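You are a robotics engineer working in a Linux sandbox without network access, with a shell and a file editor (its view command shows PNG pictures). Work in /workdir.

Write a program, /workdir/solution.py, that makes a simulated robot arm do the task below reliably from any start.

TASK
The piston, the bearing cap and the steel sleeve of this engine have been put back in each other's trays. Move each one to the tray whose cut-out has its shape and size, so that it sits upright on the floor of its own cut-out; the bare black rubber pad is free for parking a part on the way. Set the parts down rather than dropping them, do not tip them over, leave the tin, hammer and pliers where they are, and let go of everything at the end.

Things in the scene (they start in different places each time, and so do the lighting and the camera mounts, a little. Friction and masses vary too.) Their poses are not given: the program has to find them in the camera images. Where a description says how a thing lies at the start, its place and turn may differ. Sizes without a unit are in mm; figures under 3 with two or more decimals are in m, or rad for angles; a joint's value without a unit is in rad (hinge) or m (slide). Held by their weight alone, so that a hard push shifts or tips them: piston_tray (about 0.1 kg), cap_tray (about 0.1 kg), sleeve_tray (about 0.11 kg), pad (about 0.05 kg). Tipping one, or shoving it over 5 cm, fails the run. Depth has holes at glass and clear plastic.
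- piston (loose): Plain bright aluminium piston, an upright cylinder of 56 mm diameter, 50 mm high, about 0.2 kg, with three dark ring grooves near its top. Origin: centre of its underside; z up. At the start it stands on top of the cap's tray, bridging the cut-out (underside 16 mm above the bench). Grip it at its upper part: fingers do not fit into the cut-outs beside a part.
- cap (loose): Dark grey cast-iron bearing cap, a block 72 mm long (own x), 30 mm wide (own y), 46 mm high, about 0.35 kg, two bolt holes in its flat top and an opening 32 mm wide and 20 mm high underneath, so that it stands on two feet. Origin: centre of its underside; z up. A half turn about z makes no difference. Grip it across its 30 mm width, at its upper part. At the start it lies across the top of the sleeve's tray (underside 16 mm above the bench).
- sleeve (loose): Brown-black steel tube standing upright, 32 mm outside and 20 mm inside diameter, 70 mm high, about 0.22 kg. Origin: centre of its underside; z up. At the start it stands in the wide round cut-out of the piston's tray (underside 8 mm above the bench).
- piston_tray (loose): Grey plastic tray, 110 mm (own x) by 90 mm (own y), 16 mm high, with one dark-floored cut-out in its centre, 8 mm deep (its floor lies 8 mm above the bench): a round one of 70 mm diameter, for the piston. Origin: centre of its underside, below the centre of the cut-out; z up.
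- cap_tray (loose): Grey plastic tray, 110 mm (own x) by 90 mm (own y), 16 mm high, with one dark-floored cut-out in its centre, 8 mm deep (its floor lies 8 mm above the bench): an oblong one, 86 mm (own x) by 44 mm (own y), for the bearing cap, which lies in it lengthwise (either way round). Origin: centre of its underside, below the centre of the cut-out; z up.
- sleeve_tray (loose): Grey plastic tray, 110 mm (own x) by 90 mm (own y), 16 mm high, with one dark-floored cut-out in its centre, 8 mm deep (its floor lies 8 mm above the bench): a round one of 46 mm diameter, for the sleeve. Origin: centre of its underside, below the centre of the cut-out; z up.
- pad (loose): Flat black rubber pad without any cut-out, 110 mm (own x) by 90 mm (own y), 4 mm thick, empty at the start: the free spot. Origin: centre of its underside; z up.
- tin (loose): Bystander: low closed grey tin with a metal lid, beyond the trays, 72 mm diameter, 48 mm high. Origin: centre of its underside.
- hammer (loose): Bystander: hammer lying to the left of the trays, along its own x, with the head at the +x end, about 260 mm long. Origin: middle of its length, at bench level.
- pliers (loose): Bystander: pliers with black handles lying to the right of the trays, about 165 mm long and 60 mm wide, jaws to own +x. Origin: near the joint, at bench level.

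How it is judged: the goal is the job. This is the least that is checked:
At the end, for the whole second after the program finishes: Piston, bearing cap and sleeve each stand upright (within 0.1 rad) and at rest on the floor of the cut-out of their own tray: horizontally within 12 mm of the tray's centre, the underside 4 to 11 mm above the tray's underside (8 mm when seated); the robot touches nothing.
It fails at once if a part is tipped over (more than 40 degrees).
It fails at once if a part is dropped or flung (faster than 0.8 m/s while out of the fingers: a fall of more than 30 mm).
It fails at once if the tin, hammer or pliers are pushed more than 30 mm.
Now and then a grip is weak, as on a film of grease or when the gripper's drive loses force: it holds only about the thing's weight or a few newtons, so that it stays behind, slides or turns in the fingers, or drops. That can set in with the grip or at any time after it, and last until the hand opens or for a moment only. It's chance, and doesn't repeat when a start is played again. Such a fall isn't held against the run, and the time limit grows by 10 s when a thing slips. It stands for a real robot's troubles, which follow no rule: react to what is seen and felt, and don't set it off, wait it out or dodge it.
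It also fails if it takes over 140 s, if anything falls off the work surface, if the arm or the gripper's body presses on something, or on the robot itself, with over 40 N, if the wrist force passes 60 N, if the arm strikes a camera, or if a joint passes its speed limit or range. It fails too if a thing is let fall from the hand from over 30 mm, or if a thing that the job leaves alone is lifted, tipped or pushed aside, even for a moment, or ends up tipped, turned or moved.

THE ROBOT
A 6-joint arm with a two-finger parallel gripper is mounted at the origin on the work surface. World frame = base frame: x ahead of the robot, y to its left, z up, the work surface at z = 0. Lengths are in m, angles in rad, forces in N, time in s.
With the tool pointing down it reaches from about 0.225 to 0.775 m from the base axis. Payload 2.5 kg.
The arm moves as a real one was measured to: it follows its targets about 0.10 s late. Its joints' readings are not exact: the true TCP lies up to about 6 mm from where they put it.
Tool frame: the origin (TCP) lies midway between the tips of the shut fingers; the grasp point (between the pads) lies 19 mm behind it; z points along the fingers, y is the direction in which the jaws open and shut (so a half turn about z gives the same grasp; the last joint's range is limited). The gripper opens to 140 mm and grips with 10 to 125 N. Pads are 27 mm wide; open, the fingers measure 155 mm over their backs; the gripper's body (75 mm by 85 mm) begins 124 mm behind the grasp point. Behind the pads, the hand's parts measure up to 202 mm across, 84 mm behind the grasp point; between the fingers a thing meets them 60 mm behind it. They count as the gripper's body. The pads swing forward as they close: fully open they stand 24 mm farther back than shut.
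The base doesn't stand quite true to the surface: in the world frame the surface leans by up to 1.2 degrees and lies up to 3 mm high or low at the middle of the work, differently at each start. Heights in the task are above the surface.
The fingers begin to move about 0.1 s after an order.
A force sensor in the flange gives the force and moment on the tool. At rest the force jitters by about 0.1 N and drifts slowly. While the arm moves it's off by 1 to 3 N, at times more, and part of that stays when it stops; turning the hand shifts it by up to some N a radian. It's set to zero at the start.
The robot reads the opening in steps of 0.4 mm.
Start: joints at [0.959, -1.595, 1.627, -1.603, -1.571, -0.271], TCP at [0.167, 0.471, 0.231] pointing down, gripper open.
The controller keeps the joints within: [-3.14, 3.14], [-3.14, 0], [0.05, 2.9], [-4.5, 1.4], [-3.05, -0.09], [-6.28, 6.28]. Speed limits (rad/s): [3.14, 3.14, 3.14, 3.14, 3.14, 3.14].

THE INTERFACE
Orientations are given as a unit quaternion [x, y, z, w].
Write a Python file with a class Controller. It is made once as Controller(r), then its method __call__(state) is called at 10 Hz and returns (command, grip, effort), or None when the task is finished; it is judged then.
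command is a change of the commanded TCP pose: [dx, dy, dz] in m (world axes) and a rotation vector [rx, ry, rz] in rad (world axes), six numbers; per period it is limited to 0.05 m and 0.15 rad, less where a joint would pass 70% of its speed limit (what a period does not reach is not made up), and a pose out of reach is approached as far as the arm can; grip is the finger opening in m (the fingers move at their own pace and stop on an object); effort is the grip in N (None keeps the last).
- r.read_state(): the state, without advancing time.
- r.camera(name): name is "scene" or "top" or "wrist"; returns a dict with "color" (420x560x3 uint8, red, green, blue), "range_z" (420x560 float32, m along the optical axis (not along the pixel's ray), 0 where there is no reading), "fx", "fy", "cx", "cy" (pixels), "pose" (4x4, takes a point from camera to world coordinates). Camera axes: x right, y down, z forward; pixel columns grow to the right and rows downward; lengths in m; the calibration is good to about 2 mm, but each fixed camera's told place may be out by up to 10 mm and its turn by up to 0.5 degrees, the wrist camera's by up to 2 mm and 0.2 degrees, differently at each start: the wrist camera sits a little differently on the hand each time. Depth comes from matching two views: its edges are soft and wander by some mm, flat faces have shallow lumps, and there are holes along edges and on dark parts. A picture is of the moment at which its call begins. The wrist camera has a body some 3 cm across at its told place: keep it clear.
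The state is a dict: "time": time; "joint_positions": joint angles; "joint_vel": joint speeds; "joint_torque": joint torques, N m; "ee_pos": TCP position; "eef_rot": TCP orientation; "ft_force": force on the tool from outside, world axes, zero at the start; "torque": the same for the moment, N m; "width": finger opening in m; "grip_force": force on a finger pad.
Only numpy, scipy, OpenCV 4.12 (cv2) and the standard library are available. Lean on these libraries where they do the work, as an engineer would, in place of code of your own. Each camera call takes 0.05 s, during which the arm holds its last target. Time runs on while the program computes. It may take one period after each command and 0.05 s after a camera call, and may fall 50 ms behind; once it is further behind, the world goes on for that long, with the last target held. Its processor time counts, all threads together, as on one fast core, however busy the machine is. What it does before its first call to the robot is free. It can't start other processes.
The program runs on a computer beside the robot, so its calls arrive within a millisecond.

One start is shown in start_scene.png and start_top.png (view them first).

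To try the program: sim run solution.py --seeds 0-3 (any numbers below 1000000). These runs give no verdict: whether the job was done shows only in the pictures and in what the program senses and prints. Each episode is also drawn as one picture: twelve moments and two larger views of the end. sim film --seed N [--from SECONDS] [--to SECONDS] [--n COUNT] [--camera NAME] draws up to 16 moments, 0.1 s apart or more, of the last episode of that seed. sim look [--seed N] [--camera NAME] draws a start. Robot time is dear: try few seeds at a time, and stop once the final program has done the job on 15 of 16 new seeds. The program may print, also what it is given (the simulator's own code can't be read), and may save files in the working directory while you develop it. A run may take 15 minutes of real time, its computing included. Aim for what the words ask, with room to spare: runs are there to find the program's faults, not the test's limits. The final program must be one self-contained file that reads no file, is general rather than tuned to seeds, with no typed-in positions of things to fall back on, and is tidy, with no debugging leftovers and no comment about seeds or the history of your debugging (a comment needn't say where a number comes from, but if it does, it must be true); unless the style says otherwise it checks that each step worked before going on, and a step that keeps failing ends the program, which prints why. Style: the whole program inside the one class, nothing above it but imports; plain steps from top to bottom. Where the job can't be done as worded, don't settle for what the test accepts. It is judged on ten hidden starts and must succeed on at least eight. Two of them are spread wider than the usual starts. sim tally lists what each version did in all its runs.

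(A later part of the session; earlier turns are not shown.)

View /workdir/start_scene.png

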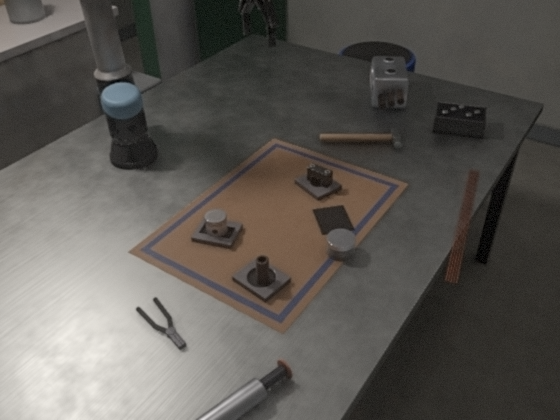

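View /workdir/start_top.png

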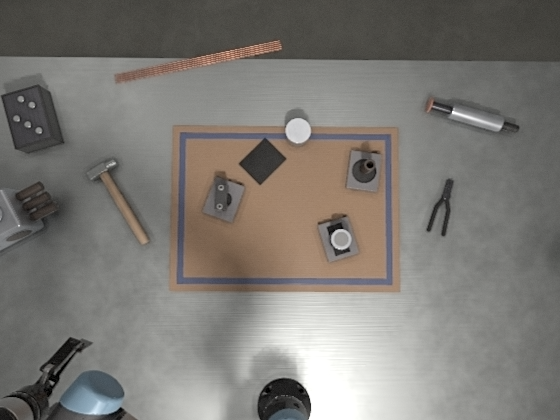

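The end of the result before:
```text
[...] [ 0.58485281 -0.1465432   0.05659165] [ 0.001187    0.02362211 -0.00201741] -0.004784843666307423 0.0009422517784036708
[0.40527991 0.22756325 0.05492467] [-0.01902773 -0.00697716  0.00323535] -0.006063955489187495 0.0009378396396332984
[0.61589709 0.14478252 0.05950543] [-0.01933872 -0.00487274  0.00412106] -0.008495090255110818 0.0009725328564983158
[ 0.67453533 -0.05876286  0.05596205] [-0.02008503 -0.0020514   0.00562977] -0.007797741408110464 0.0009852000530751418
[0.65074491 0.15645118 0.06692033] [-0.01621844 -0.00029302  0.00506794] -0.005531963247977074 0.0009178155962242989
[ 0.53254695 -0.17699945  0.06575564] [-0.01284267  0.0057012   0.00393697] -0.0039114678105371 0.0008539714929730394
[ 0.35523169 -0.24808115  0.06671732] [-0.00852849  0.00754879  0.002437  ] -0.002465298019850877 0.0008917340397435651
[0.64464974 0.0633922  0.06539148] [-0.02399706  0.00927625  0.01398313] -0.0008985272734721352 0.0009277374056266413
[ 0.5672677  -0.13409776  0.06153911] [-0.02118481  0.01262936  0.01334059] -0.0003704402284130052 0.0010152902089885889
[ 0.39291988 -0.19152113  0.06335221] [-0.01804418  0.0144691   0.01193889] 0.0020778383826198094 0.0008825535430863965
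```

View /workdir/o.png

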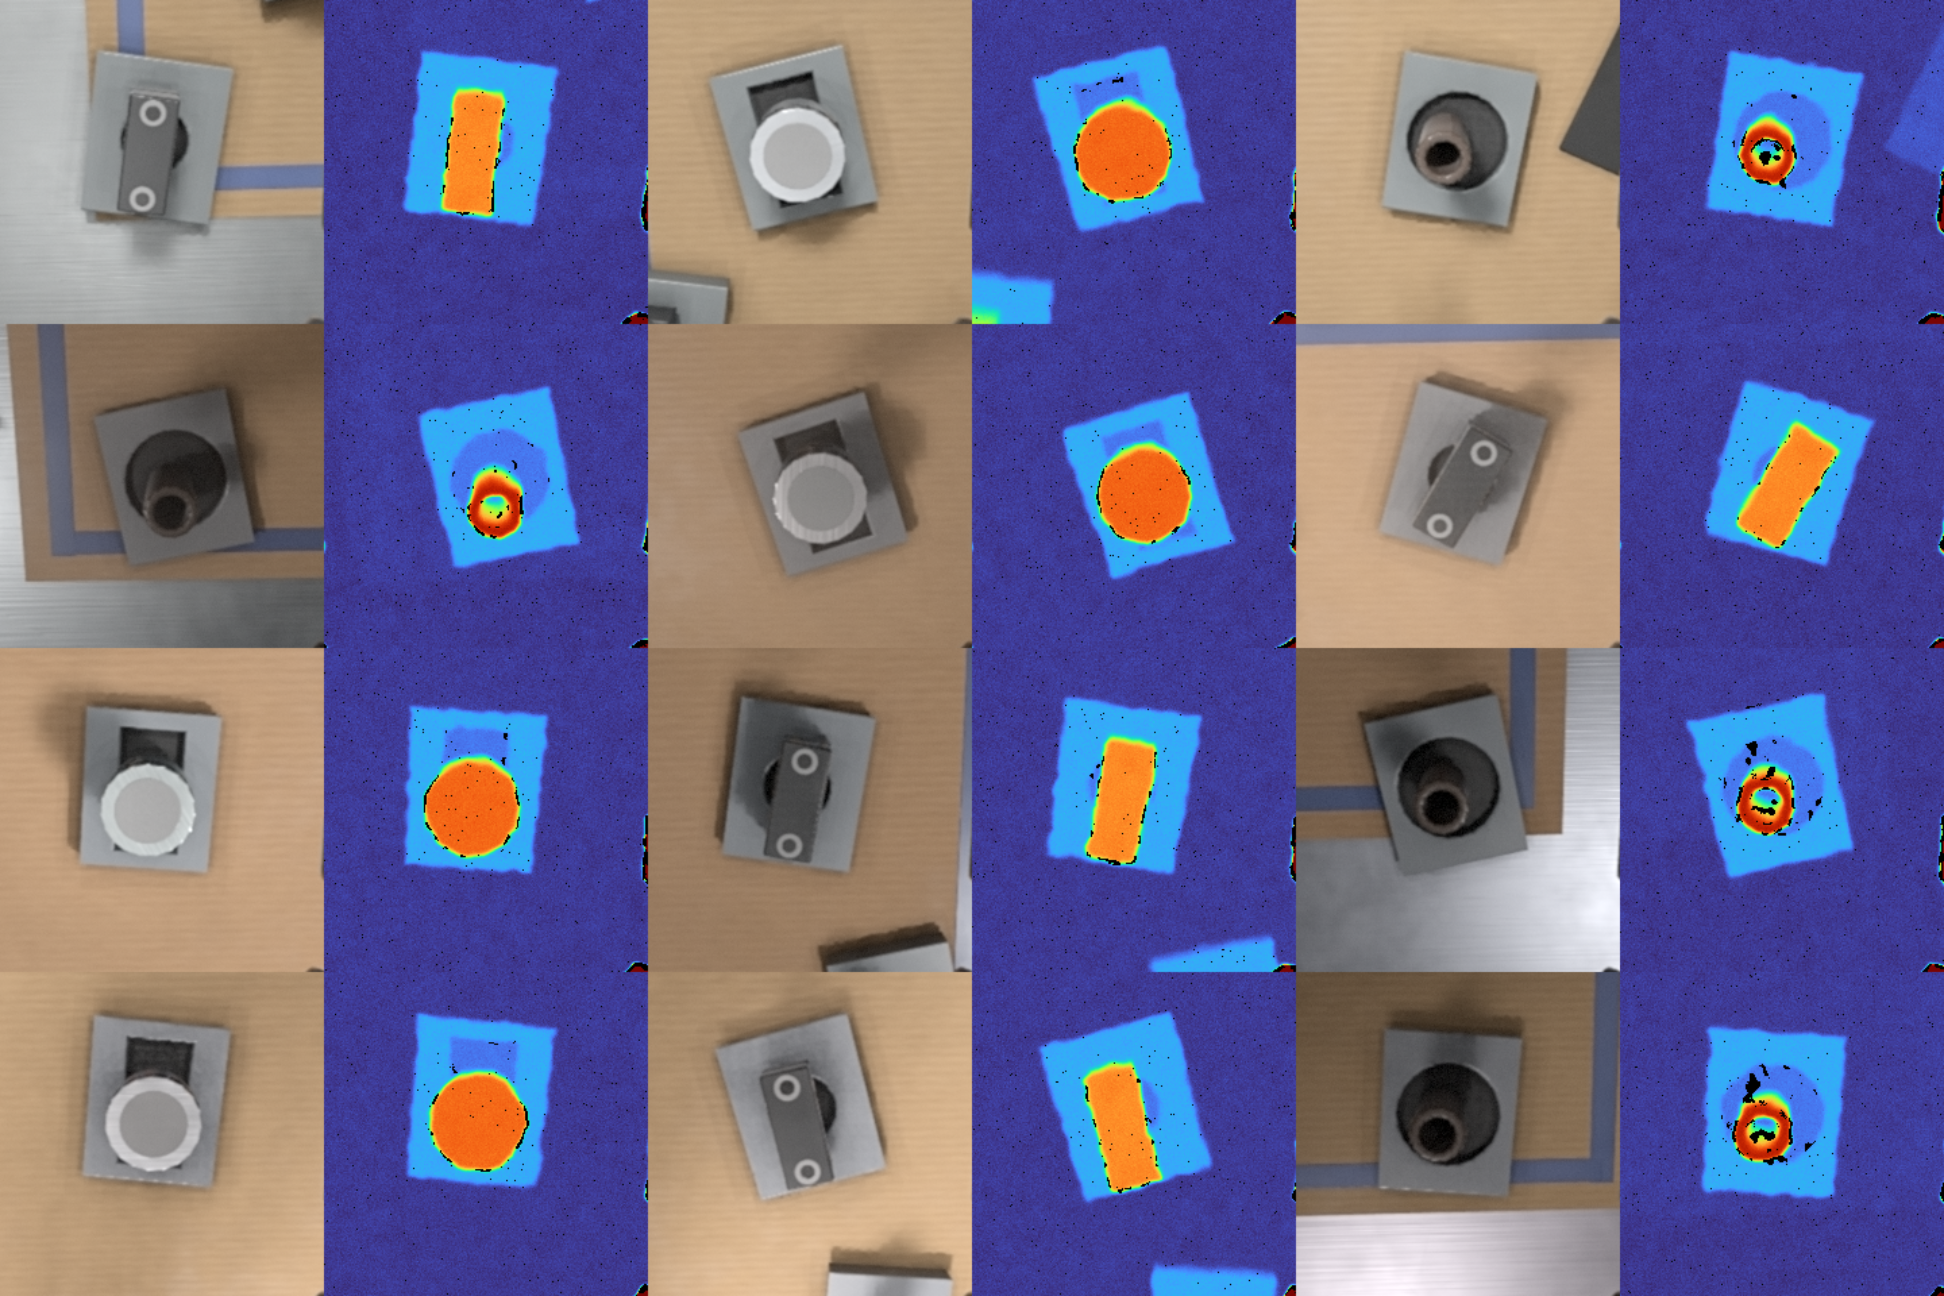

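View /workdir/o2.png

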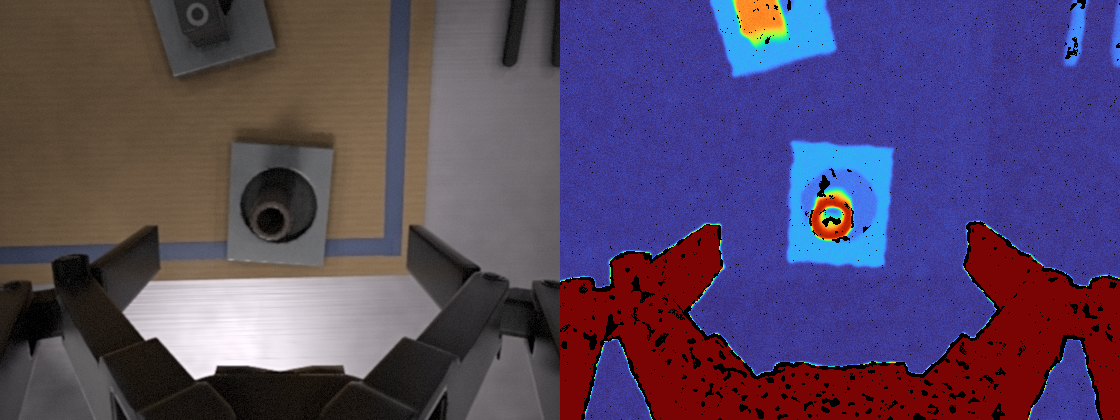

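```bash
cd /workdir; cat > solution.py <<'E'
from types import SimpleNamespace

import cv2
import numpy as np
from scipy import ndimage
from scipy.optimize import least_squares
from scipy.spatial import cKDTree
from scipy.spatial.transform import Rotation


class Controller:
    """Puts the piston, the bearing cap and the sleeve back into their own trays.

    The top camera finds the trays and the pad roughly; the wrist camera measures everything
    from close by. The job is a generator (see job) that yields one command per period.
    Lengths are in m, and a "height" is measured from the bench.
    """

    class Failure(Exception):
        """A step keeps failing; the message says which."""

    # size and cutout are (length, width); reach is how far the fingertips go below the top.
    PARTS = {
        "piston": SimpleNamespace(size=(0.056, 0.056), height=0.050, reach=0.029, cutout=(0.070, 0.070)),
        "cap": SimpleNamespace(size=(0.072, 0.030), height=0.046, reach=0.027, cutout=(0.086, 0.044)),
        "sleeve": SimpleNamespace(size=(0.032, 0.032), height=0.070, reach=0.029, cutout=(0.046, 0.046)),
    }
    STARTS_ON_TRAY_OF = {"piston": "cap", "cap": "sleeve", "sleeve": "piston"}
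    PLATE = np.array([0.110, 0.090])  # outline of the trays and of the pad
    RIM_HEIGHT = 0.016
    FLOOR_HEIGHT = 0.008
    PAD_HEIGHT = 0.004

    PERIOD = 0.1
    ARM_REACH = (0.225, 0.775)
    FULLY_OPEN = 0.14
    EFFORT = 40.0
    LOOK_HEIGHT = 0.12  # of the fingertips: clear of every part
    CARRY_HEIGHT = 0.032  # of a carried part's underside: clear of the trays
    TRAVEL_SPEED = 0.28
    CARRY_SPEED = 0.11
    TOUCH_FORCE = 3.0
    ATTEMPTS = 5

    def __init__(self, r):
        self.robot = r
        self.state = None
        self.position = None  # commanded TCP position
        self.rotation = None  # commanded TCP orientation
        self.grip = self.FULLY_OPEN
        self.bench = None  # (a, b, c) of the plane z = a x + b y + c, as last measured
        self.places = {}  # the pad, and each tray under the name of the part it is made for
        self.part_xy = {}  # where each part was last known to be
        self.clutter = None  # xy points of the things that are to be left alone
        self.steps = self.job()

    def __call__(self, state):
        self.state = state
        try:
            return next(self.steps, None)
        except self.Failure as reason:
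            print(f"Stopped: {reason}")
            return None

    # ------------------------------------------------------------------ the job

    def job(self):
        self.take_pose_from_robot()
        yield from self.survey()
        yield from self.transfer("piston", "pad")
        yield from self.transfer("cap", "cap")
        yield from self.transfer("sleeve", "sleeve")
        yield from self.transfer("piston", "piston")
        print("Done: each part was seen seated in its own tray.")

    def survey(self):
        """Find the pad and the trays, and tell the trays apart by the parts on them."""
        for _ in range(self.ATTEMPTS):
            overview = self.view("top")
            pad = self.find_pad(overview)
            candidates = self.find_tray_candidates(overview)
            if pad and len(candidates) >= 3:
                break
            yield from self.wait(0.2)
        else:
            raise self.Failure("the top camera does not show the pad and three trays")
        self.bench = overview.bench

        candidates[:3] = sorted(candidates[:3], key=lambda c: np.linalg.norm(c.xy - self.position[:2]))
        camera_errors = []
        for candidate in candidates * 2:
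            if any(np.linalg.norm(candidate.xy - tray.xy) < 0.05 for tray in self.places.values()):
                continue
            view = yield from self.look_at(candidate.xy, 0.0)
            tray = self.find_tray(view, candidate)
            for name, owner in self.STARTS_ON_TRAY_OF.items():
                part = self.find_part(view, name)
                if tray and part and np.linalg.norm(part.top[:2] - tray.xy) < 0.045:
                    self.places[owner] = tray
                    self.part_xy[name] = part.top[:2]
                    camera_errors.append(candidate.xy - tray.xy)
            if len(self.places) == 3:
                break
        else:
            raise self.Failure(f"only these parts were found on trays: {list(self.part_xy)}")

        camera_error = np.mean(camera_errors, axis=0)
        pad.xy = pad.xy - camera_error
        self.places["pad"] = pad
        raised = ndimage.binary_opening((overview.height > 0.012) & (overview.height < 0.15))
        points = overview.points[raised][::3, :2] - camera_error
        off_places = np.min([self.outside_plate(points, p.xy, p.yaw) for p in self.places.values()], axis=0)
        self.clutter = points[off_places > 0.015]

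    def transfer(self, name, destination):
        """Move a part to a place; whatever goes wrong, look for the part and begin again."""
        label = "the pad" if destination == "pad" else "its tray"
        for _ in range(self.ATTEMPTS):
            place = yield from self.measure_place(name, destination)
            part = yield from self.locate(name)
            trouble = yield from self.pick_up(part)
            if not trouble:
                trouble = yield from self.carry(part, place)
            if not trouble:
                trouble = yield from self.set_down(part, place.bench, place.floor)
            elif self.holding(part):
                yield from self.set_down(part, self.bench, 0.0)
            yield from self.let_go(part)
            if not trouble:
                trouble = yield from self.inspect(name, destination)
            if not trouble:
                print(f"{self.state['time']:.1f} s: the {name} stands on {label}")
                return
            print(f"{self.state['time']:.1f} s: the {name} {trouble}")
        raise self.Failure(f"the {name} did not get to {label} in {self.ATTEMPTS} attempts: it {trouble}")

    def measure_place(self, name, destination):
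        """Measure the destination, with the hand turned as it will be for setting down."""
        known = self.places[destination]
        for _ in range(self.ATTEMPTS):
            view = yield from self.look_at(known.xy, known.yaw if name == "cap" else 0.0)
            place = self.find_pad(view) if destination == "pad" else self.find_tray(view, known)
            occupied = np.linalg.norm(self.part_xy[name] - known.xy) < 0.11
            if occupied:
                place = place or known
            if place and (occupied or destination == "pad" or self.cutout_fits(view, place, name)):
                self.places[destination] = place
                return place
        raise self.Failure(f"no free place of the right shape is seen where the {name} should go")

    def locate(self, name):
        """Find a part around its last known place, and measure it from straight above."""
        yaw = self.hand_yaw() if name == "cap" else 0.0
        for offset in ((0, 0), (-0.06, 0), (0, 0.1), (0, -0.1), (0.06, 0)):
            xy = self.part_xy[name] + offset
            part = self.find_part((yield from self.look_at(xy, yaw)), name)
            if part and (np.linalg.norm(part.top[:2] - xy) > 0.025 or abs(part.yaw - yaw) > 0.4):
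                part = self.find_part((yield from self.look_at(part.top[:2], part.yaw)), name)
            if part:
                self.part_xy[name] = part.top[:2]
                return part
        raise self.Failure(f"the {name} is not seen standing anywhere near where it last was")

    def pick_up(self, part):
        """Grip a part by its top and lift it. Returns what went wrong, or None."""
        rotation = self.hand_rotation(self.grip_yaw(part), part.axis)
        reach = min(part.spec.reach, part.height - self.RIM_HEIGHT - 0.006)
        self.grip = part.spec.size[1] + 0.035
        yield from self.move(part.top + 0.025 * part.axis, rotation, 0.1)
        self.unloaded_force = self.state["ft_force"]
        blocked = yield from self.move(part.top - reach * part.axis, rotation, 0.06, self.bumped)
        if blocked:
            return "could not be reached: the fingers met something"
        yield from self.wait(0.1)
        yield from self.set_fingers(0.0)
        if not self.holding(part):
            return "was not between the fingers"
        part.in_hand = self.rotation.inv().apply(part.top - self.position)
        self.see_in_hand(part)
        underside = part.height - part.spec.height
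        lifted = self.position + [0, 0, self.CARRY_HEIGHT - underside]
        lost = yield from self.move(lifted, rotation, 0.03, lambda: not self.holding(part))
        yield from self.wait(0.2)
        self.see_in_hand(part)
        if lost:
            return "slipped out of the fingers on lifting"

    def see_in_hand(self, part):
        self.robot.camera("wrist")

    def carry(self, part, place):
        """Bring the held part over a place. Returns what went wrong, or None."""
        yaw = place.yaw if part.name == "cap" else 0.0
        rotation = self.hand_rotation(yaw, self.normal(place.bench))
        top = self.above(place.xy, self.CARRY_HEIGHT + part.spec.height, place.bench)
        for target in self.route(part.name, top - rotation.apply(part.in_hand)):
            if (yield from self.move(target, rotation, self.CARRY_SPEED, lambda: not self.holding(part))):
                return "slipped out of the fingers on the way"
        yield from self.wait(0.2)
        self.see_in_hand(part)

    def set_down(self, part, bench, floor):
        """Lower the held part until it is felt to stand. Returns what went wrong, or None."""
        def gap():
            top = self.state["ee_pos"] + self.rotation.apply(part.in_hand)
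            return top[2] - part.spec.height - self.above(top[:2], floor, bench)[2]

        forces = [self.state["ft_force"][2]]
        while self.state["ft_force"][2] - np.median(forces[-8:]) < self.TOUCH_FORCE:
            if not self.holding(part) or gap() < -0.006:
                return None
            forces.append(self.state["ft_force"][2])
            yield self.command(self.position - [0, 0, 0.002 if gap() > 0.014 else 0.0008], self.rotation)
        self.touch_gap = gap()

    def let_go(self, part):
        """Open the fingers and rise straight up from the part."""
        self.part_xy[part.name] = self.position[:2].copy()
        yield from self.set_fingers(part.spec.size[1] + 0.035)
        yield from self.move(self.above(self.position[:2], self.LOOK_HEIGHT, self.bench), self.rotation, 0.12)

    def inspect(self, name, destination):
        """Look whether a part stands where it belongs. Returns what is wrong, or None."""
        place = self.places[destination]
        for _ in range(2):
            view = yield from self.look_at(place.xy, self.hand_yaw())
            part = self.find_part(view, name)
            if destination != "pad":
                place = self.find_tray(view, place) or place
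            if not part:
                trouble = "is not seen where it was set down"
            elif np.linalg.norm(part.foot[:2] - place.xy) > (0.02 if destination == "pad" else 0.009):
                trouble = "stands off centre"
            elif abs(part.height - part.spec.height - place.floor) > 0.003 or part.tilt > 0.08:
                trouble = "does not stand flat on the floor"
            else:
                return None
        return trouble

    # ------------------------------------------------------------------ planning

    def obstacles(self, name):
        """Points on the outlines of everything but the trays, the pad and the named part."""
        angles = np.linspace(0, 2 * np.pi, 16, endpoint=False)
        circle = np.c_[np.cos(angles), np.sin(angles)]
        others = [xy + circle * self.PARTS[n].size[0] / 2 for n, xy in self.part_xy.items() if n != name]
        return cKDTree(np.vstack([self.clutter, *others]))

    def grip_yaw(self, part):
        """The cap is gripped across its width; a round part wherever the fingers have room."""
        if part.name == "cap":
            return part.yaw
        yaws = np.array([0.0, 0.5, -0.5, 1.0, -1.0, 1.5])
        fingers = np.c_[-np.sin(yaws), np.cos(yaws)] * (part.spec.size[1] / 2 + 0.025)
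        room = self.obstacles(part.name).query(part.top[:2] + [fingers, -fingers])[0].min(axis=0)
        return yaws[np.argmax(np.minimum(room, 0.03))]

    def route(self, name, goal):
        """Waypoints for a carried part: low and around other things, or else over them."""
        start = self.position
        span = goal - start
        side = np.cross([0, 0, 1], span) / max(np.linalg.norm(span[:2]), 1e-6)
        routes = [[goal]] + [[start + along * span + aside * side, goal]
                             for along in (0.2, 0.35, 0.5, 0.65, 0.8) for aside in np.linspace(-0.24, 0.24, 25)]
        obstacles = self.obstacles(name)
        wanted_room = min(0.06, obstacles.query([start[:2], goal[:2]])[0].min() - 0.002)
        passed = [p for p in self.places.values()
                  if self.outside_plate(np.array([start[:2], goal[:2]]), p.xy, p.yaw).min() > 0]

        def cost(waypoints):
            corners = np.array([start, *waypoints])[:, :2]
            path = np.vstack([np.linspace(a, b, 30) for a, b in zip(corners, corners[1:])])
            if obstacles.query(path)[0].min() < max(wanted_room, 0.045) or not self.in_reach(path).all():
                return np.inf
            over_places = sum(np.mean(self.outside_plate(path, p.xy, p.yaw) < 0.04) for p in passed)
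            length = np.linalg.norm(np.diff(corners, axis=0), axis=1).sum()
            return length * (1 + 3 * over_places) + 0.03 * len(waypoints)

        best = min(routes, key=cost)
        if np.isfinite(cost(best)):
            return best
        up = np.array([0, 0, 0.065])
        return [start + up, goal + up, goal]

    # ------------------------------------------------------------------ motion

    def take_pose_from_robot(self):
        self.position = np.array(self.state["ee_pos"])
        self.rotation = Rotation.from_quat(self.state["eef_rot"])

    def command(self, position, rotation):
        change = np.r_[position - self.position, (rotation * self.rotation.inv()).as_rotvec()]
        self.position, self.rotation = position, rotation
        return change, self.grip, self.EFFORT

    def wait(self, seconds):
        for _ in range(round(seconds / self.PERIOD)):
            yield self.command(self.position, self.rotation)

    def move(self, position, rotation, speed, stop=None):
        """Move smoothly along a line at a mean speed. Returns True if stop() cut it short."""
        start, start_rotation = self.position, self.rotation
        turn = (rotation * start_rotation.inv()).as_rotvec()
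        duration = max(np.linalg.norm(position - start) / speed, np.linalg.norm(turn) / 0.8)
        periods = round(duration / self.PERIOD) + 2
        for share in (1 - np.cos(np.linspace(0, np.pi, periods + 1)[1:])) / 2:
            yield self.command(start + share * (position - start), Rotation.from_rotvec(share * turn) * start_rotation)
            if stop and stop():
                return True
        return False

    def set_fingers(self, opening):
        """Order an opening and wait until the fingers have come to rest."""
        self.grip = opening
        yield from self.wait(0.3)
        for _ in range(25):
            before = self.state["width"]
            yield from self.wait(0.1)
            if abs(self.state["width"] - before) < 0.0002:
                break

    def look_at(self, xy, yaw):
        """Hold the wrist camera over a spot and return its view."""
        self.grip = self.FULLY_OPEN
        xy = xy - 0.02 * np.array([np.cos(yaw), np.sin(yaw)])
        xy = xy * np.clip(np.linalg.norm(xy), *self.ARM_REACH) / np.linalg.norm(xy)
        rotation = self.hand_rotation(yaw, self.normal(self.bench))
        yield from self.move(self.above(xy, self.LOOK_HEIGHT, self.bench), rotation, self.TRAVEL_SPEED)
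        yield from self.wait(0.3)
        self.take_pose_from_robot()
        view = self.view("wrist")
        self.bench = view.bench
        return view

    def holding(self, part):
        return abs(self.state["width"] - part.spec.size[1]) < 0.006

    def bumped(self):
        return self.state["ft_force"][2] - self.unloaded_force[2] > 8.0

    # ------------------------------------------------------------------ vision

    def view(self, camera):
        """Take a picture; add each pixel's world point and height (NaN without a reading)."""
        shot = self.robot.camera(camera)
        depth = np.where(shot["range_z"] > 0, shot["range_z"], np.nan)
        rows, columns = np.indices(depth.shape)
        points = shot["pose"][:3, 3] + self.rays(shot, columns, rows) * depth[..., None]
        sample = points[::4, ::4].reshape(-1, 3)
        sample = sample[(abs(sample[:, 2]) < 0.035) & self.in_reach(sample[:, :2])]
        bench = self.fit_plane(sample, sample, (0.01, 0.006, 0.004, 0.003, 0.003))
        height = points[..., 2] - points[..., :2] @ bench[:2] - bench[2]
        return SimpleNamespace(shot=shot, points=points, height=height, bench=bench)

    def find_pad(self, view):
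        """The flat dark patch whose outline is most like the pad's, or None."""
        brightness = cv2.GaussianBlur(view.shot["color"].max(axis=2), (0, 0), 1.0)
        best, least_error = None, 0.25
        for level in np.geomspace(12, 130, 20):
            dark = cv2.morphologyEx(np.uint8(brightness < level), cv2.MORPH_OPEN, self.disc(11))
            for contour in cv2.findContours(dark, cv2.RETR_LIST, cv2.CHAIN_APPROX_SIMPLE)[0]:
                outline = self.project(view, contour[:, 0], self.PAD_HEIGHT)
                xy, size, yaw = self.bounding_box(outline)
                area = cv2.contourArea(np.float32(outline))
                error = abs(size / self.PLATE - 1).sum() + abs(area / self.PLATE.prod() - 1)
                if error < least_error and self.in_reach(xy):
                    inside = cv2.drawContours(np.zeros_like(dark), [contour], 0, 1, cv2.FILLED) > 0
                    if np.mean(view.height[inside] > 0.012) < 0.15:
                        best = SimpleNamespace(xy=xy, yaw=yaw, floor=self.PAD_HEIGHT, bench=view.bench)
                        least_error = error
        return best

    def find_tray_candidates(self, view):
        """Raised patches of a tray's outline within reach, the best match first."""
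        cell = 0.004
        axis = np.arange(-0.86, 0.86, cell)
        grid = np.stack(np.meshgrid(axis[axis > 0], axis, indexing="ij"), axis=-1)
        seen = np.isfinite(view.height)
        distance, nearest = cKDTree(view.points[seen][:, :2], balanced_tree=False).query(grid, distance_upper_bound=0.02)
        height = np.append(view.height[seen], 0.0)[nearest]
        raised, tall = np.float32(height > self.RIM_HEIGHT / 2), np.float32(height > 2 * self.RIM_HEIGHT)

        window = np.moveaxis(np.mgrid[-22:23, -22:23], 0, -1) * cell
        yaws = np.linspace(-np.pi / 2, np.pi / 2, 24, endpoint=False)
        scores = []
        for yaw in yaws:
            outside = self.outside_plate(window, np.zeros(2), yaw)
            body, rim, around = (zone / zone.sum() for zone in
                                 (outside < 0, abs(outside + 0.005) < 0.005, abs(outside - 0.008) < 0.006))
            scores.append(cv2.filter2D(raised, -1, body - around) - cv2.filter2D(tall, -1, rim))
        score = np.max(scores, axis=0) * self.in_reach(grid)
        best_yaw = yaws[np.argmax(scores, axis=0)]

        candidates = []
        while score.max() > 0.5:
            peak = np.unravel_index(score.argmax(), score.shape)
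            candidates.append(SimpleNamespace(xy=grid[peak], yaw=best_yaw[peak], score=score[peak]))
            score[np.linalg.norm(grid - grid[peak], axis=-1) < 0.08] = 0
        return candidates

    def find_tray(self, view, guess):
        """Fit a tray's outline to the raised patch at a guessed place; None if it does not fit."""
        raised = cv2.morphologyEx(np.uint8(view.height > self.RIM_HEIGHT / 2), cv2.MORPH_CLOSE, self.disc(5))
        contours = cv2.findContours(raised, cv2.RETR_EXTERNAL, cv2.CHAIN_APPROX_NONE)[0]
        edge = self.project(view, np.vstack(contours)[:, 0], self.RIM_HEIGHT)
        edge = edge[self.outside_plate(edge, guess.xy, guess.yaw) < 0.03]
        if len(edge) < 200:
            return None
        fits = []
        for yaw in (guess.yaw, guess.yaw + np.pi / 2):
            pose = np.r_[guess.xy, yaw]
            for scale in (0.01, 0.0015):
                fit = least_squares(lambda p: self.outside_plate(edge, p[:2], p[2]), pose,
                                    loss="cauchy", f_scale=scale, x_scale=(1, 1, 20))
                pose = fit.x
            fits.append(fit)
        fit = min(fits, key=lambda f: f.cost)
        if np.sum(abs(fit.fun) < 0.002) < 200:
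            return None
        return SimpleNamespace(xy=fit.x[:2], yaw=self.wrap(fit.x[2]), floor=self.FLOOR_HEIGHT, bench=view.bench, n=np.sum(abs(fit.fun) < 0.002))

    def cutout_fits(self, view, tray, name):
        """Whether the tray is empty and its cut-out is the one made for the named part."""
        inner = self.outside_plate(view.points[..., :2], tray.xy, tray.yaw) < -0.005
        sunken = ndimage.binary_opening(inner & (view.height < (self.RIM_HEIGHT + self.FLOOR_HEIGHT) / 2))
        holes = ndimage.binary_fill_holes(ndimage.binary_closing(inner, iterations=2)) & np.isnan(view.height)
        floor = ndimage.binary_opening(ndimage.binary_closing(sunken | holes), iterations=4)
        if floor.sum() < 100 or np.mean(view.height[inner] > 2 * self.RIM_HEIGHT) > 0.02:
            return False
        size = self.bounding_box(self.project(view, np.argwhere(floor)[:, ::-1], self.RIM_HEIGHT))[1]
        self.cut_size = size
        return name == min(self.PARTS, key=lambda n: np.linalg.norm(size - self.PARTS[n].cutout))

    def find_part(self, view, name):
        """The standing thing whose top face has the named part's size, or None."""
        spec = self.PARTS[name]
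        tall = np.uint8((view.height > spec.height - 0.015) & (view.height < 0.1))
        labels, _ = ndimage.label(cv2.morphologyEx(tall, cv2.MORPH_CLOSE, self.disc(7)))
        for index, box in enumerate(ndimage.find_objects(labels), 1):
            points = view.points[box][(labels[box] == index) & (tall[box] > 0)]
            if len(points) < 300:
                continue
            upper = points[points[:, 2] > np.percentile(points[:, 2], 95) - 0.008]
            plane = self.fit_plane(upper, points, (0.004, 0.003, 0.002, 0.002, 0.002))
            face = points[abs(points[:, 2] - points[:, :2] @ plane[:2] - plane[2]) < 0.005]
            xy, size, yaw = self.bounding_box(face[:, :2])
            up = self.normal(view.bench)
            tilt = np.linalg.norm(self.normal(plane) - up)
            if abs(size + 0.002 - spec.size).max() > 0.006 or tilt > 0.5:
                continue
            top = self.above(xy, 0.0, plane)
            axis = self.normal(plane) if tilt > 0.08 else up
            return SimpleNamespace(name=name, spec=spec, top=top, foot=top - spec.height * axis, axis=axis,
                                   tilt=tilt, yaw=yaw if name == "cap" else 0.0, size=size,
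                                   height=top[2] - self.above(xy, 0.0, view.bench)[2])
        return None

    # ------------------------------------------------------------------ geometry

    def in_reach(self, xy):
        radius = np.linalg.norm(xy, axis=-1)
        return (radius > self.ARM_REACH[0]) & (radius < self.ARM_REACH[1])

    def outside_plate(self, points, xy, yaw):
        """How far points lie outside the outline of a tray or pad (negative inside)."""
        local = (points - xy) @ np.array([[np.cos(yaw), -np.sin(yaw)], [np.sin(yaw), np.cos(yaw)]])
        return (abs(local) - self.PLATE / 2).max(axis=-1)

    def project(self, view, pixels, height):
        """World xy at which the rays of (column, row) pixels are at a given height."""
        eye = view.shot["pose"][:3, 3]
        rays = self.rays(view.shot, pixels[:, 0], pixels[:, 1])
        gradient = np.r_[-view.bench[:2], 1]
        lengths = (view.bench[2] + height - eye @ gradient) / (rays @ gradient)
        return eye[:2] + rays[:, :2] * lengths[:, None]

    def bounding_box(self, xy):
        """Centre, (length, width) and lengthwise direction of the smallest box around points."""
        centre, size, degrees = cv2.minAreaRect(np.float32(xy * 1000))
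        yaw = np.radians(degrees) + (np.pi / 2 if size[0] < size[1] else 0)
        return np.array(centre) / 1000, np.sort(size)[::-1] / 1000, self.wrap(yaw)

    def hand_yaw(self):
        ahead = self.rotation.apply([1, 0, 0])
        return np.arctan2(ahead[1], ahead[0])

    @staticmethod
    def hand_rotation(yaw, up):
        """The hand pointing against up, its x axis turned to yaw."""
        jaws = np.cross([np.cos(yaw), np.sin(yaw), 0], up)
        jaws /= np.linalg.norm(jaws)
        return Rotation.from_matrix(np.c_[np.cross(up, jaws), jaws, -up])

    @staticmethod
    def rays(shot, columns, rows):
        x, y = (columns - shot["cx"]) / shot["fx"], (rows - shot["cy"]) / shot["fy"]
        return np.stack([x, y, np.ones_like(x)], axis=-1) @ shot["pose"][:3, :3].T

    @staticmethod
    def fit_plane(inliers, points, tolerances):
        """Fit z = a x + b y + c to first inliers, then to the points ever closer to the plane."""
        for tolerance in tolerances:
            plane = np.linalg.lstsq(np.c_[inliers[:, :2], np.ones(len(inliers))], inliers[:, 2], rcond=None)[0]
            inliers = points[abs(points[:, 2] - points[:, :2] @ plane[:2] - plane[2]) < tolerance]
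        return plane

    @staticmethod
    def normal(plane):
        gradient = np.r_[-plane[:2], 1]
        return gradient / np.linalg.norm(gradient)

    @staticmethod
    def above(xy, height, plane):
        return np.r_[xy, xy @ plane[:2] + plane[2] + height]

    @staticmethod
    def wrap(yaw):
        """The direction nearest to straight ahead that differs from yaw by half turns."""
        return (yaw + np.pi / 2) % np.pi - np.pi / 2

    @staticmethod
    def disc(pixels):
        return cv2.getStructuringElement(cv2.MORPH_ELLIPSE, (pixels, pixels))
E
cat > t1.py <<'E'
from solution import *
import pickle,glob,time
np.set_printoptions(precision=4,suppress=True)
class R:
    def camera(s,n): return s.c
r=R();C=Controller(r)
for f in sorted(glob.glob('d/[sw]*.pkl')):
    d=pickle.load(open(f,'rb'));r.c=d['top'] if 's1' in f else d[0]
    t=time.process_time();v=C.view('top');pad=C.find_pad(v);cs=C.find_tray_candidates(v)
    print(f,round(time.process_time()-t,2),pad and pad.xy,[(c.xy,round(c.yaw,2).item(),round(float(c.score),2)) for c in cs])
    if 'w1' in f:
        for t,st,c in d[1]:
            r.c=c;t0=time.process_time();v=C.view('w');g=min(cs,key=lambda c:np.linalg.norm(c.xy-t[:2]));tr=C.find_tray(v,g)
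            print('  tray',tr.xy-g.xy,round(tr.yaw-g.yaw,3),tr.n)
            for n in C.PARTS:
                p=C.find_part(v,n)
                if p: print('     ',n,p.top[:2]-tr.xy,p.size,'h %.4f tilt %.3f yaw %.3f'%(p.height,p.tilt,p.yaw),round(time.process_time()-t0,2))
E
OMP_NUM_THREADS=1 python3 t1.py
```

```text
d/s1799187616380.pkl 0.41 [0.4786 0.0584] [(array([ 0.676, -0.088]), -0.13, 0.94), (array([0.656, 0.224]), -0.39, 0.86), (array([ 0.504, -0.164]), -0.39, 0.85)]
d/s1799187616473.pkl 0.38 [0.4523 0.1126] [(array([ 0.704, -0.152]), 0.0, 0.94), (array([ 0.464, -0.304]), -0.13, 0.85), (array([0.58 , 0.252]), 0.13, 0.85)]
d/s1799187616494.pkl 0.38 [ 0.6624 -0.0535] [(array([0.548, 0.172]), 0.0, 0.9), (array([ 0.528, -0.156]), -0.13, 0.89), (array([0.492, 0.332]), 0.39, 0.87)]
d/s1799187616615.pkl 0.37 [ 0.4653 -0.0214] [(array([ 0.584, -0.228]), -0.39, 0.91), (array([0.548, 0.22 ]), 0.13, 0.88), (array([0.72 , 0.096]), -0.26, 0.81)]
d/s1799187619136.pkl 0.38 [ 0.4455 -0.2127] [(array([0.46 , 0.136]), -0.26, 0.9), (array([0.6  , 0.268]), -0.26, 0.87), (array([ 0.548, -0.076]), -0.13, 0.83), (array([ 0.744, -0.104]), -0.79, 0.56)]
d/s1799187619196.pkl 0.37 [0.5981 0.2314] [(array([ 0.58 , -0.168]), 0.0, 0.88), (array([ 0.436, -0.104]), -0.26, 0.86), (array([0.444, 0.264]), -0.26, 0.81), (array([0.748, 0.044]), -0.79, 0.61)]
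d/w1799187743391.pkl 0.37 [ 0.6042 -0.2901] [(array([0.528, 0.18 ]), 0.26, 0.9), (array([0.376, 0.284]), -0.13, 0.9), (array([ 0.584, -0.152]), -0.13, 0.82)]
  tray [-0.0039  0.0012] 0.001 412
      cap [0.0008 0.0032] [0.0724 0.0281] h 0.0616 tilt 0.003 yaw -0.101 0.03
  tray [-0.0016  0.0009] -0.006 402
      piston [ 0.0012 -0.0026] [0.0539 0.0534] h 0.0656 tilt 0.003 yaw 0.000 0.02
  tray [-0.0035  0.0027] -0.04 404
      sleeve [0.0048 0.0085] [0.0294 0.0283] h 0.0760 tilt 0.003 yaw 0.000 0.02
d/w1799187743675.pkl 0.37 [ 0.4983 -0.2747] [(array([ 0.676, -0.064]), -0.39, 0.92), (array([0.404, 0.224]), 0.26, 0.89), (array([0.612, 0.14 ]), 0.26, 0.84)]
  tray [-0.0131 -0.0087] -0.045 406
      sleeve [-0.0039  0.0038] [0.0298 0.0284] h 0.0770 tilt 0.006 yaw 0.000 0.02
  tray [-0.0161 -0.0077] 0.05 388
      piston [0.0061 0.0035] [0.0535 0.0534] h 0.0660 tilt 0.005 yaw 0.000 0.02
      cap [ 0.0716 -0.1959] [0.0703 0.0316] h 0.0616 tilt 0.020 yaw -0.509 0.02
  tray [-0.0131  0.0001] 0.11 385
      cap [ 0.002  -0.0005] [0.0717 0.0303] h 0.0617 tilt 0.005 yaw -0.527 0.03
d/w1799187744360.pkl 0.38 [0.4188 0.1911] [(array([0.652, 0.16 ]), -0.13, 0.89), (array([ 0.352, -0.252]), 0.26, 0.88), (array([ 0.532, -0.176]), -0.13, 0.84)]
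  tray [-0.0071  0.0025] 0.062 417
      piston [-0.0003 -0.0012] [0.0544 0.0541] h 0.0657 tilt 0.005 yaw 0.000 0.02
  tray [-0.0021  0.0049] -0.023 404
      cap [-0.0006 -0.001 ] [0.0722 0.0291] h 0.0615 tilt 0.004 yaw -0.194 0.02
  tray [0.0008 0.0076] -0.043 407
      sleeve [0.0016 0.003 ] [0.0313 0.0284] h 0.0767 tilt 0.009 yaw 0.000 0.03
d/w1799187744386.pkl 0.37 [0.5265 0.2644] [(array([ 0.572, -0.136]), 0.26, 0.92), (array([0.648, 0.064]), -0.13, 0.88), (array([ 0.388, -0.192]), -0.13, 0.84)]
  tray [0.     0.0013] 0.037 419
      piston [-0.0021  0.0003] [0.0546 0.054 ] h 0.0654 tilt 0.003 yaw 0.000 0.02
      cap [ 0.1448 -0.1245] [0.0668 0.0266] h 0.0473 tilt 0.004 yaw 1.569 0.03
  tray [-0.0051  0.0041] 0.007 407
      cap [-0.0029  0.002 ] [0.0724 0.0293] h 0.0613 tilt 0.005 yaw 0.229 0.03
  tray [0.0012 0.0041] 0.065 413
      sleeve [0.0026 0.0048] [0.03   0.0288] h 0.0765 tilt 0.010 yaw 0.000 0.04
```

```bash
cd /workdir; python3 - <<'E'
s=open('solution.py').read()
s=s.replace("""            if len(points) < 300:
                continue""","""            cut_off = any(side.start == 0 or side.stop == end for side, end in zip(box, tall.shape))
            if len(points) < 300 or cut_off:
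                continue""")
open('solution.py','w').write(s)
E
cat > wrap.txt <<'E'


import pickle as _p, time as _t, traceback as _tb
_Base = Controller
class Controller(_Base):
    def __init__(s, r):
        s._log=[]; s._shots=[]; s._id='%d'%(_t.time()*1e6%1e10)
        class R:
            def camera(_, n):
                c=r.camera(n); s._shots.append((n,s._where(),s.state,c)); return c
            def read_state(_): return r.read_state()
        super().__init__(R())
    def _where(s):
        return [f.name for f in _tb.extract_stack() if hasattr(_Base,f.name) and f.name[0]!='_']
    def command(s,p,q):
        s._log.append((s._where(),s.state,p,s.grip)); return super().command(p,q)
    def inspect(s,name,d):
        out=yield from super().inspect(name,d)
        print('    inspect',name,d,out,'off',np.round((s._part.foot[:2]-s.places[d].xy)*1e3,1) if s._part else None,
          s._part and 'h %.1f tilt %.3f dyaw %.3f'%((s._part.height-s._part.spec.height)*1e3,s._part.tilt,s._part.yaw-s.places[d].yaw if name=='cap' else 0),
          'trayshift',np.round((s._tray.xy-s.places[d].xy)*1e3,1) if d!='pad' and s._tray else '')
        return out
    def find_part(s,*a): s._part=super().find_part(*a); return s._part
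    def find_tray(s,*a): s._tray=super().find_tray(*a); return s._tray
    def __call__(s, st):
        try: o=super().__call__(st)
        except Exception: print(_tb.format_exc()); o=None
        if o is None:
            print('log',s._id); _p.dump((s._log,s._shots),open('d/r%s.pkl'%s._id,'wb'))
        return o
E
cat solution.py wrap.txt > dev.py; time sim run dev.py --seeds 0-2
```

```text
seed 0: ran (24.17 s, 0.42 s of it while the program computed)
  peaks (forces smoothed over 0.04 s; joint_speed as a share of its limit): {'wrist_N': 16.59, 'joint_speed': 0.24}
  printed:
        inspect piston pad None off [0.3 0.8] h 3.5 tilt 0.008 dyaw 0.000 trayshift 
    19.2 s: the piston stands on the pad
    Stopped: no free place of the right shape is seen where the cap should go
    log 7876195480
seed 1: ran (21.98 s, 0.43 s of it while the program computed)
  peaks (forces smoothed over 0.04 s; joint_speed as a share of its limit): {'wrist_N': 5.91, 'joint_speed': 0.22}
  printed:
        inspect piston pad None off [-1.6  1.2] h 3.9 tilt 0.002 dyaw 0.000 trayshift 
    17.3 s: the piston stands on the pad
    Stopped: no free place of the right shape is seen where the cap should go
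    log 7876157344
seed 2: ran (24.08 s, 0.43 s of it while the program computed)
  peaks (forces smoothed over 0.04 s; joint_speed as a share of its limit): {'wrist_N': 16.23, 'joint_speed': 0.26}
  printed:
        inspect piston pad None off [-0.3 -0.2] h 3.4 tilt 0.004 dyaw 0.000 trayshift 
    19.2 s: the piston stands on the pad
    Stopped: no free place of the right shape is seen where the cap should go
    log 7876034583
seed 0 drawn, picture: /workdir/pics/film_13_0.png
seed 1 drawn, picture: /workdir/pics/film_13_1.png
seed 2 drawn, picture: /workdir/pics/film_13_2.png
3 run

real	0m22.582s
user	0m0.025s
sys	0m0.004s
```

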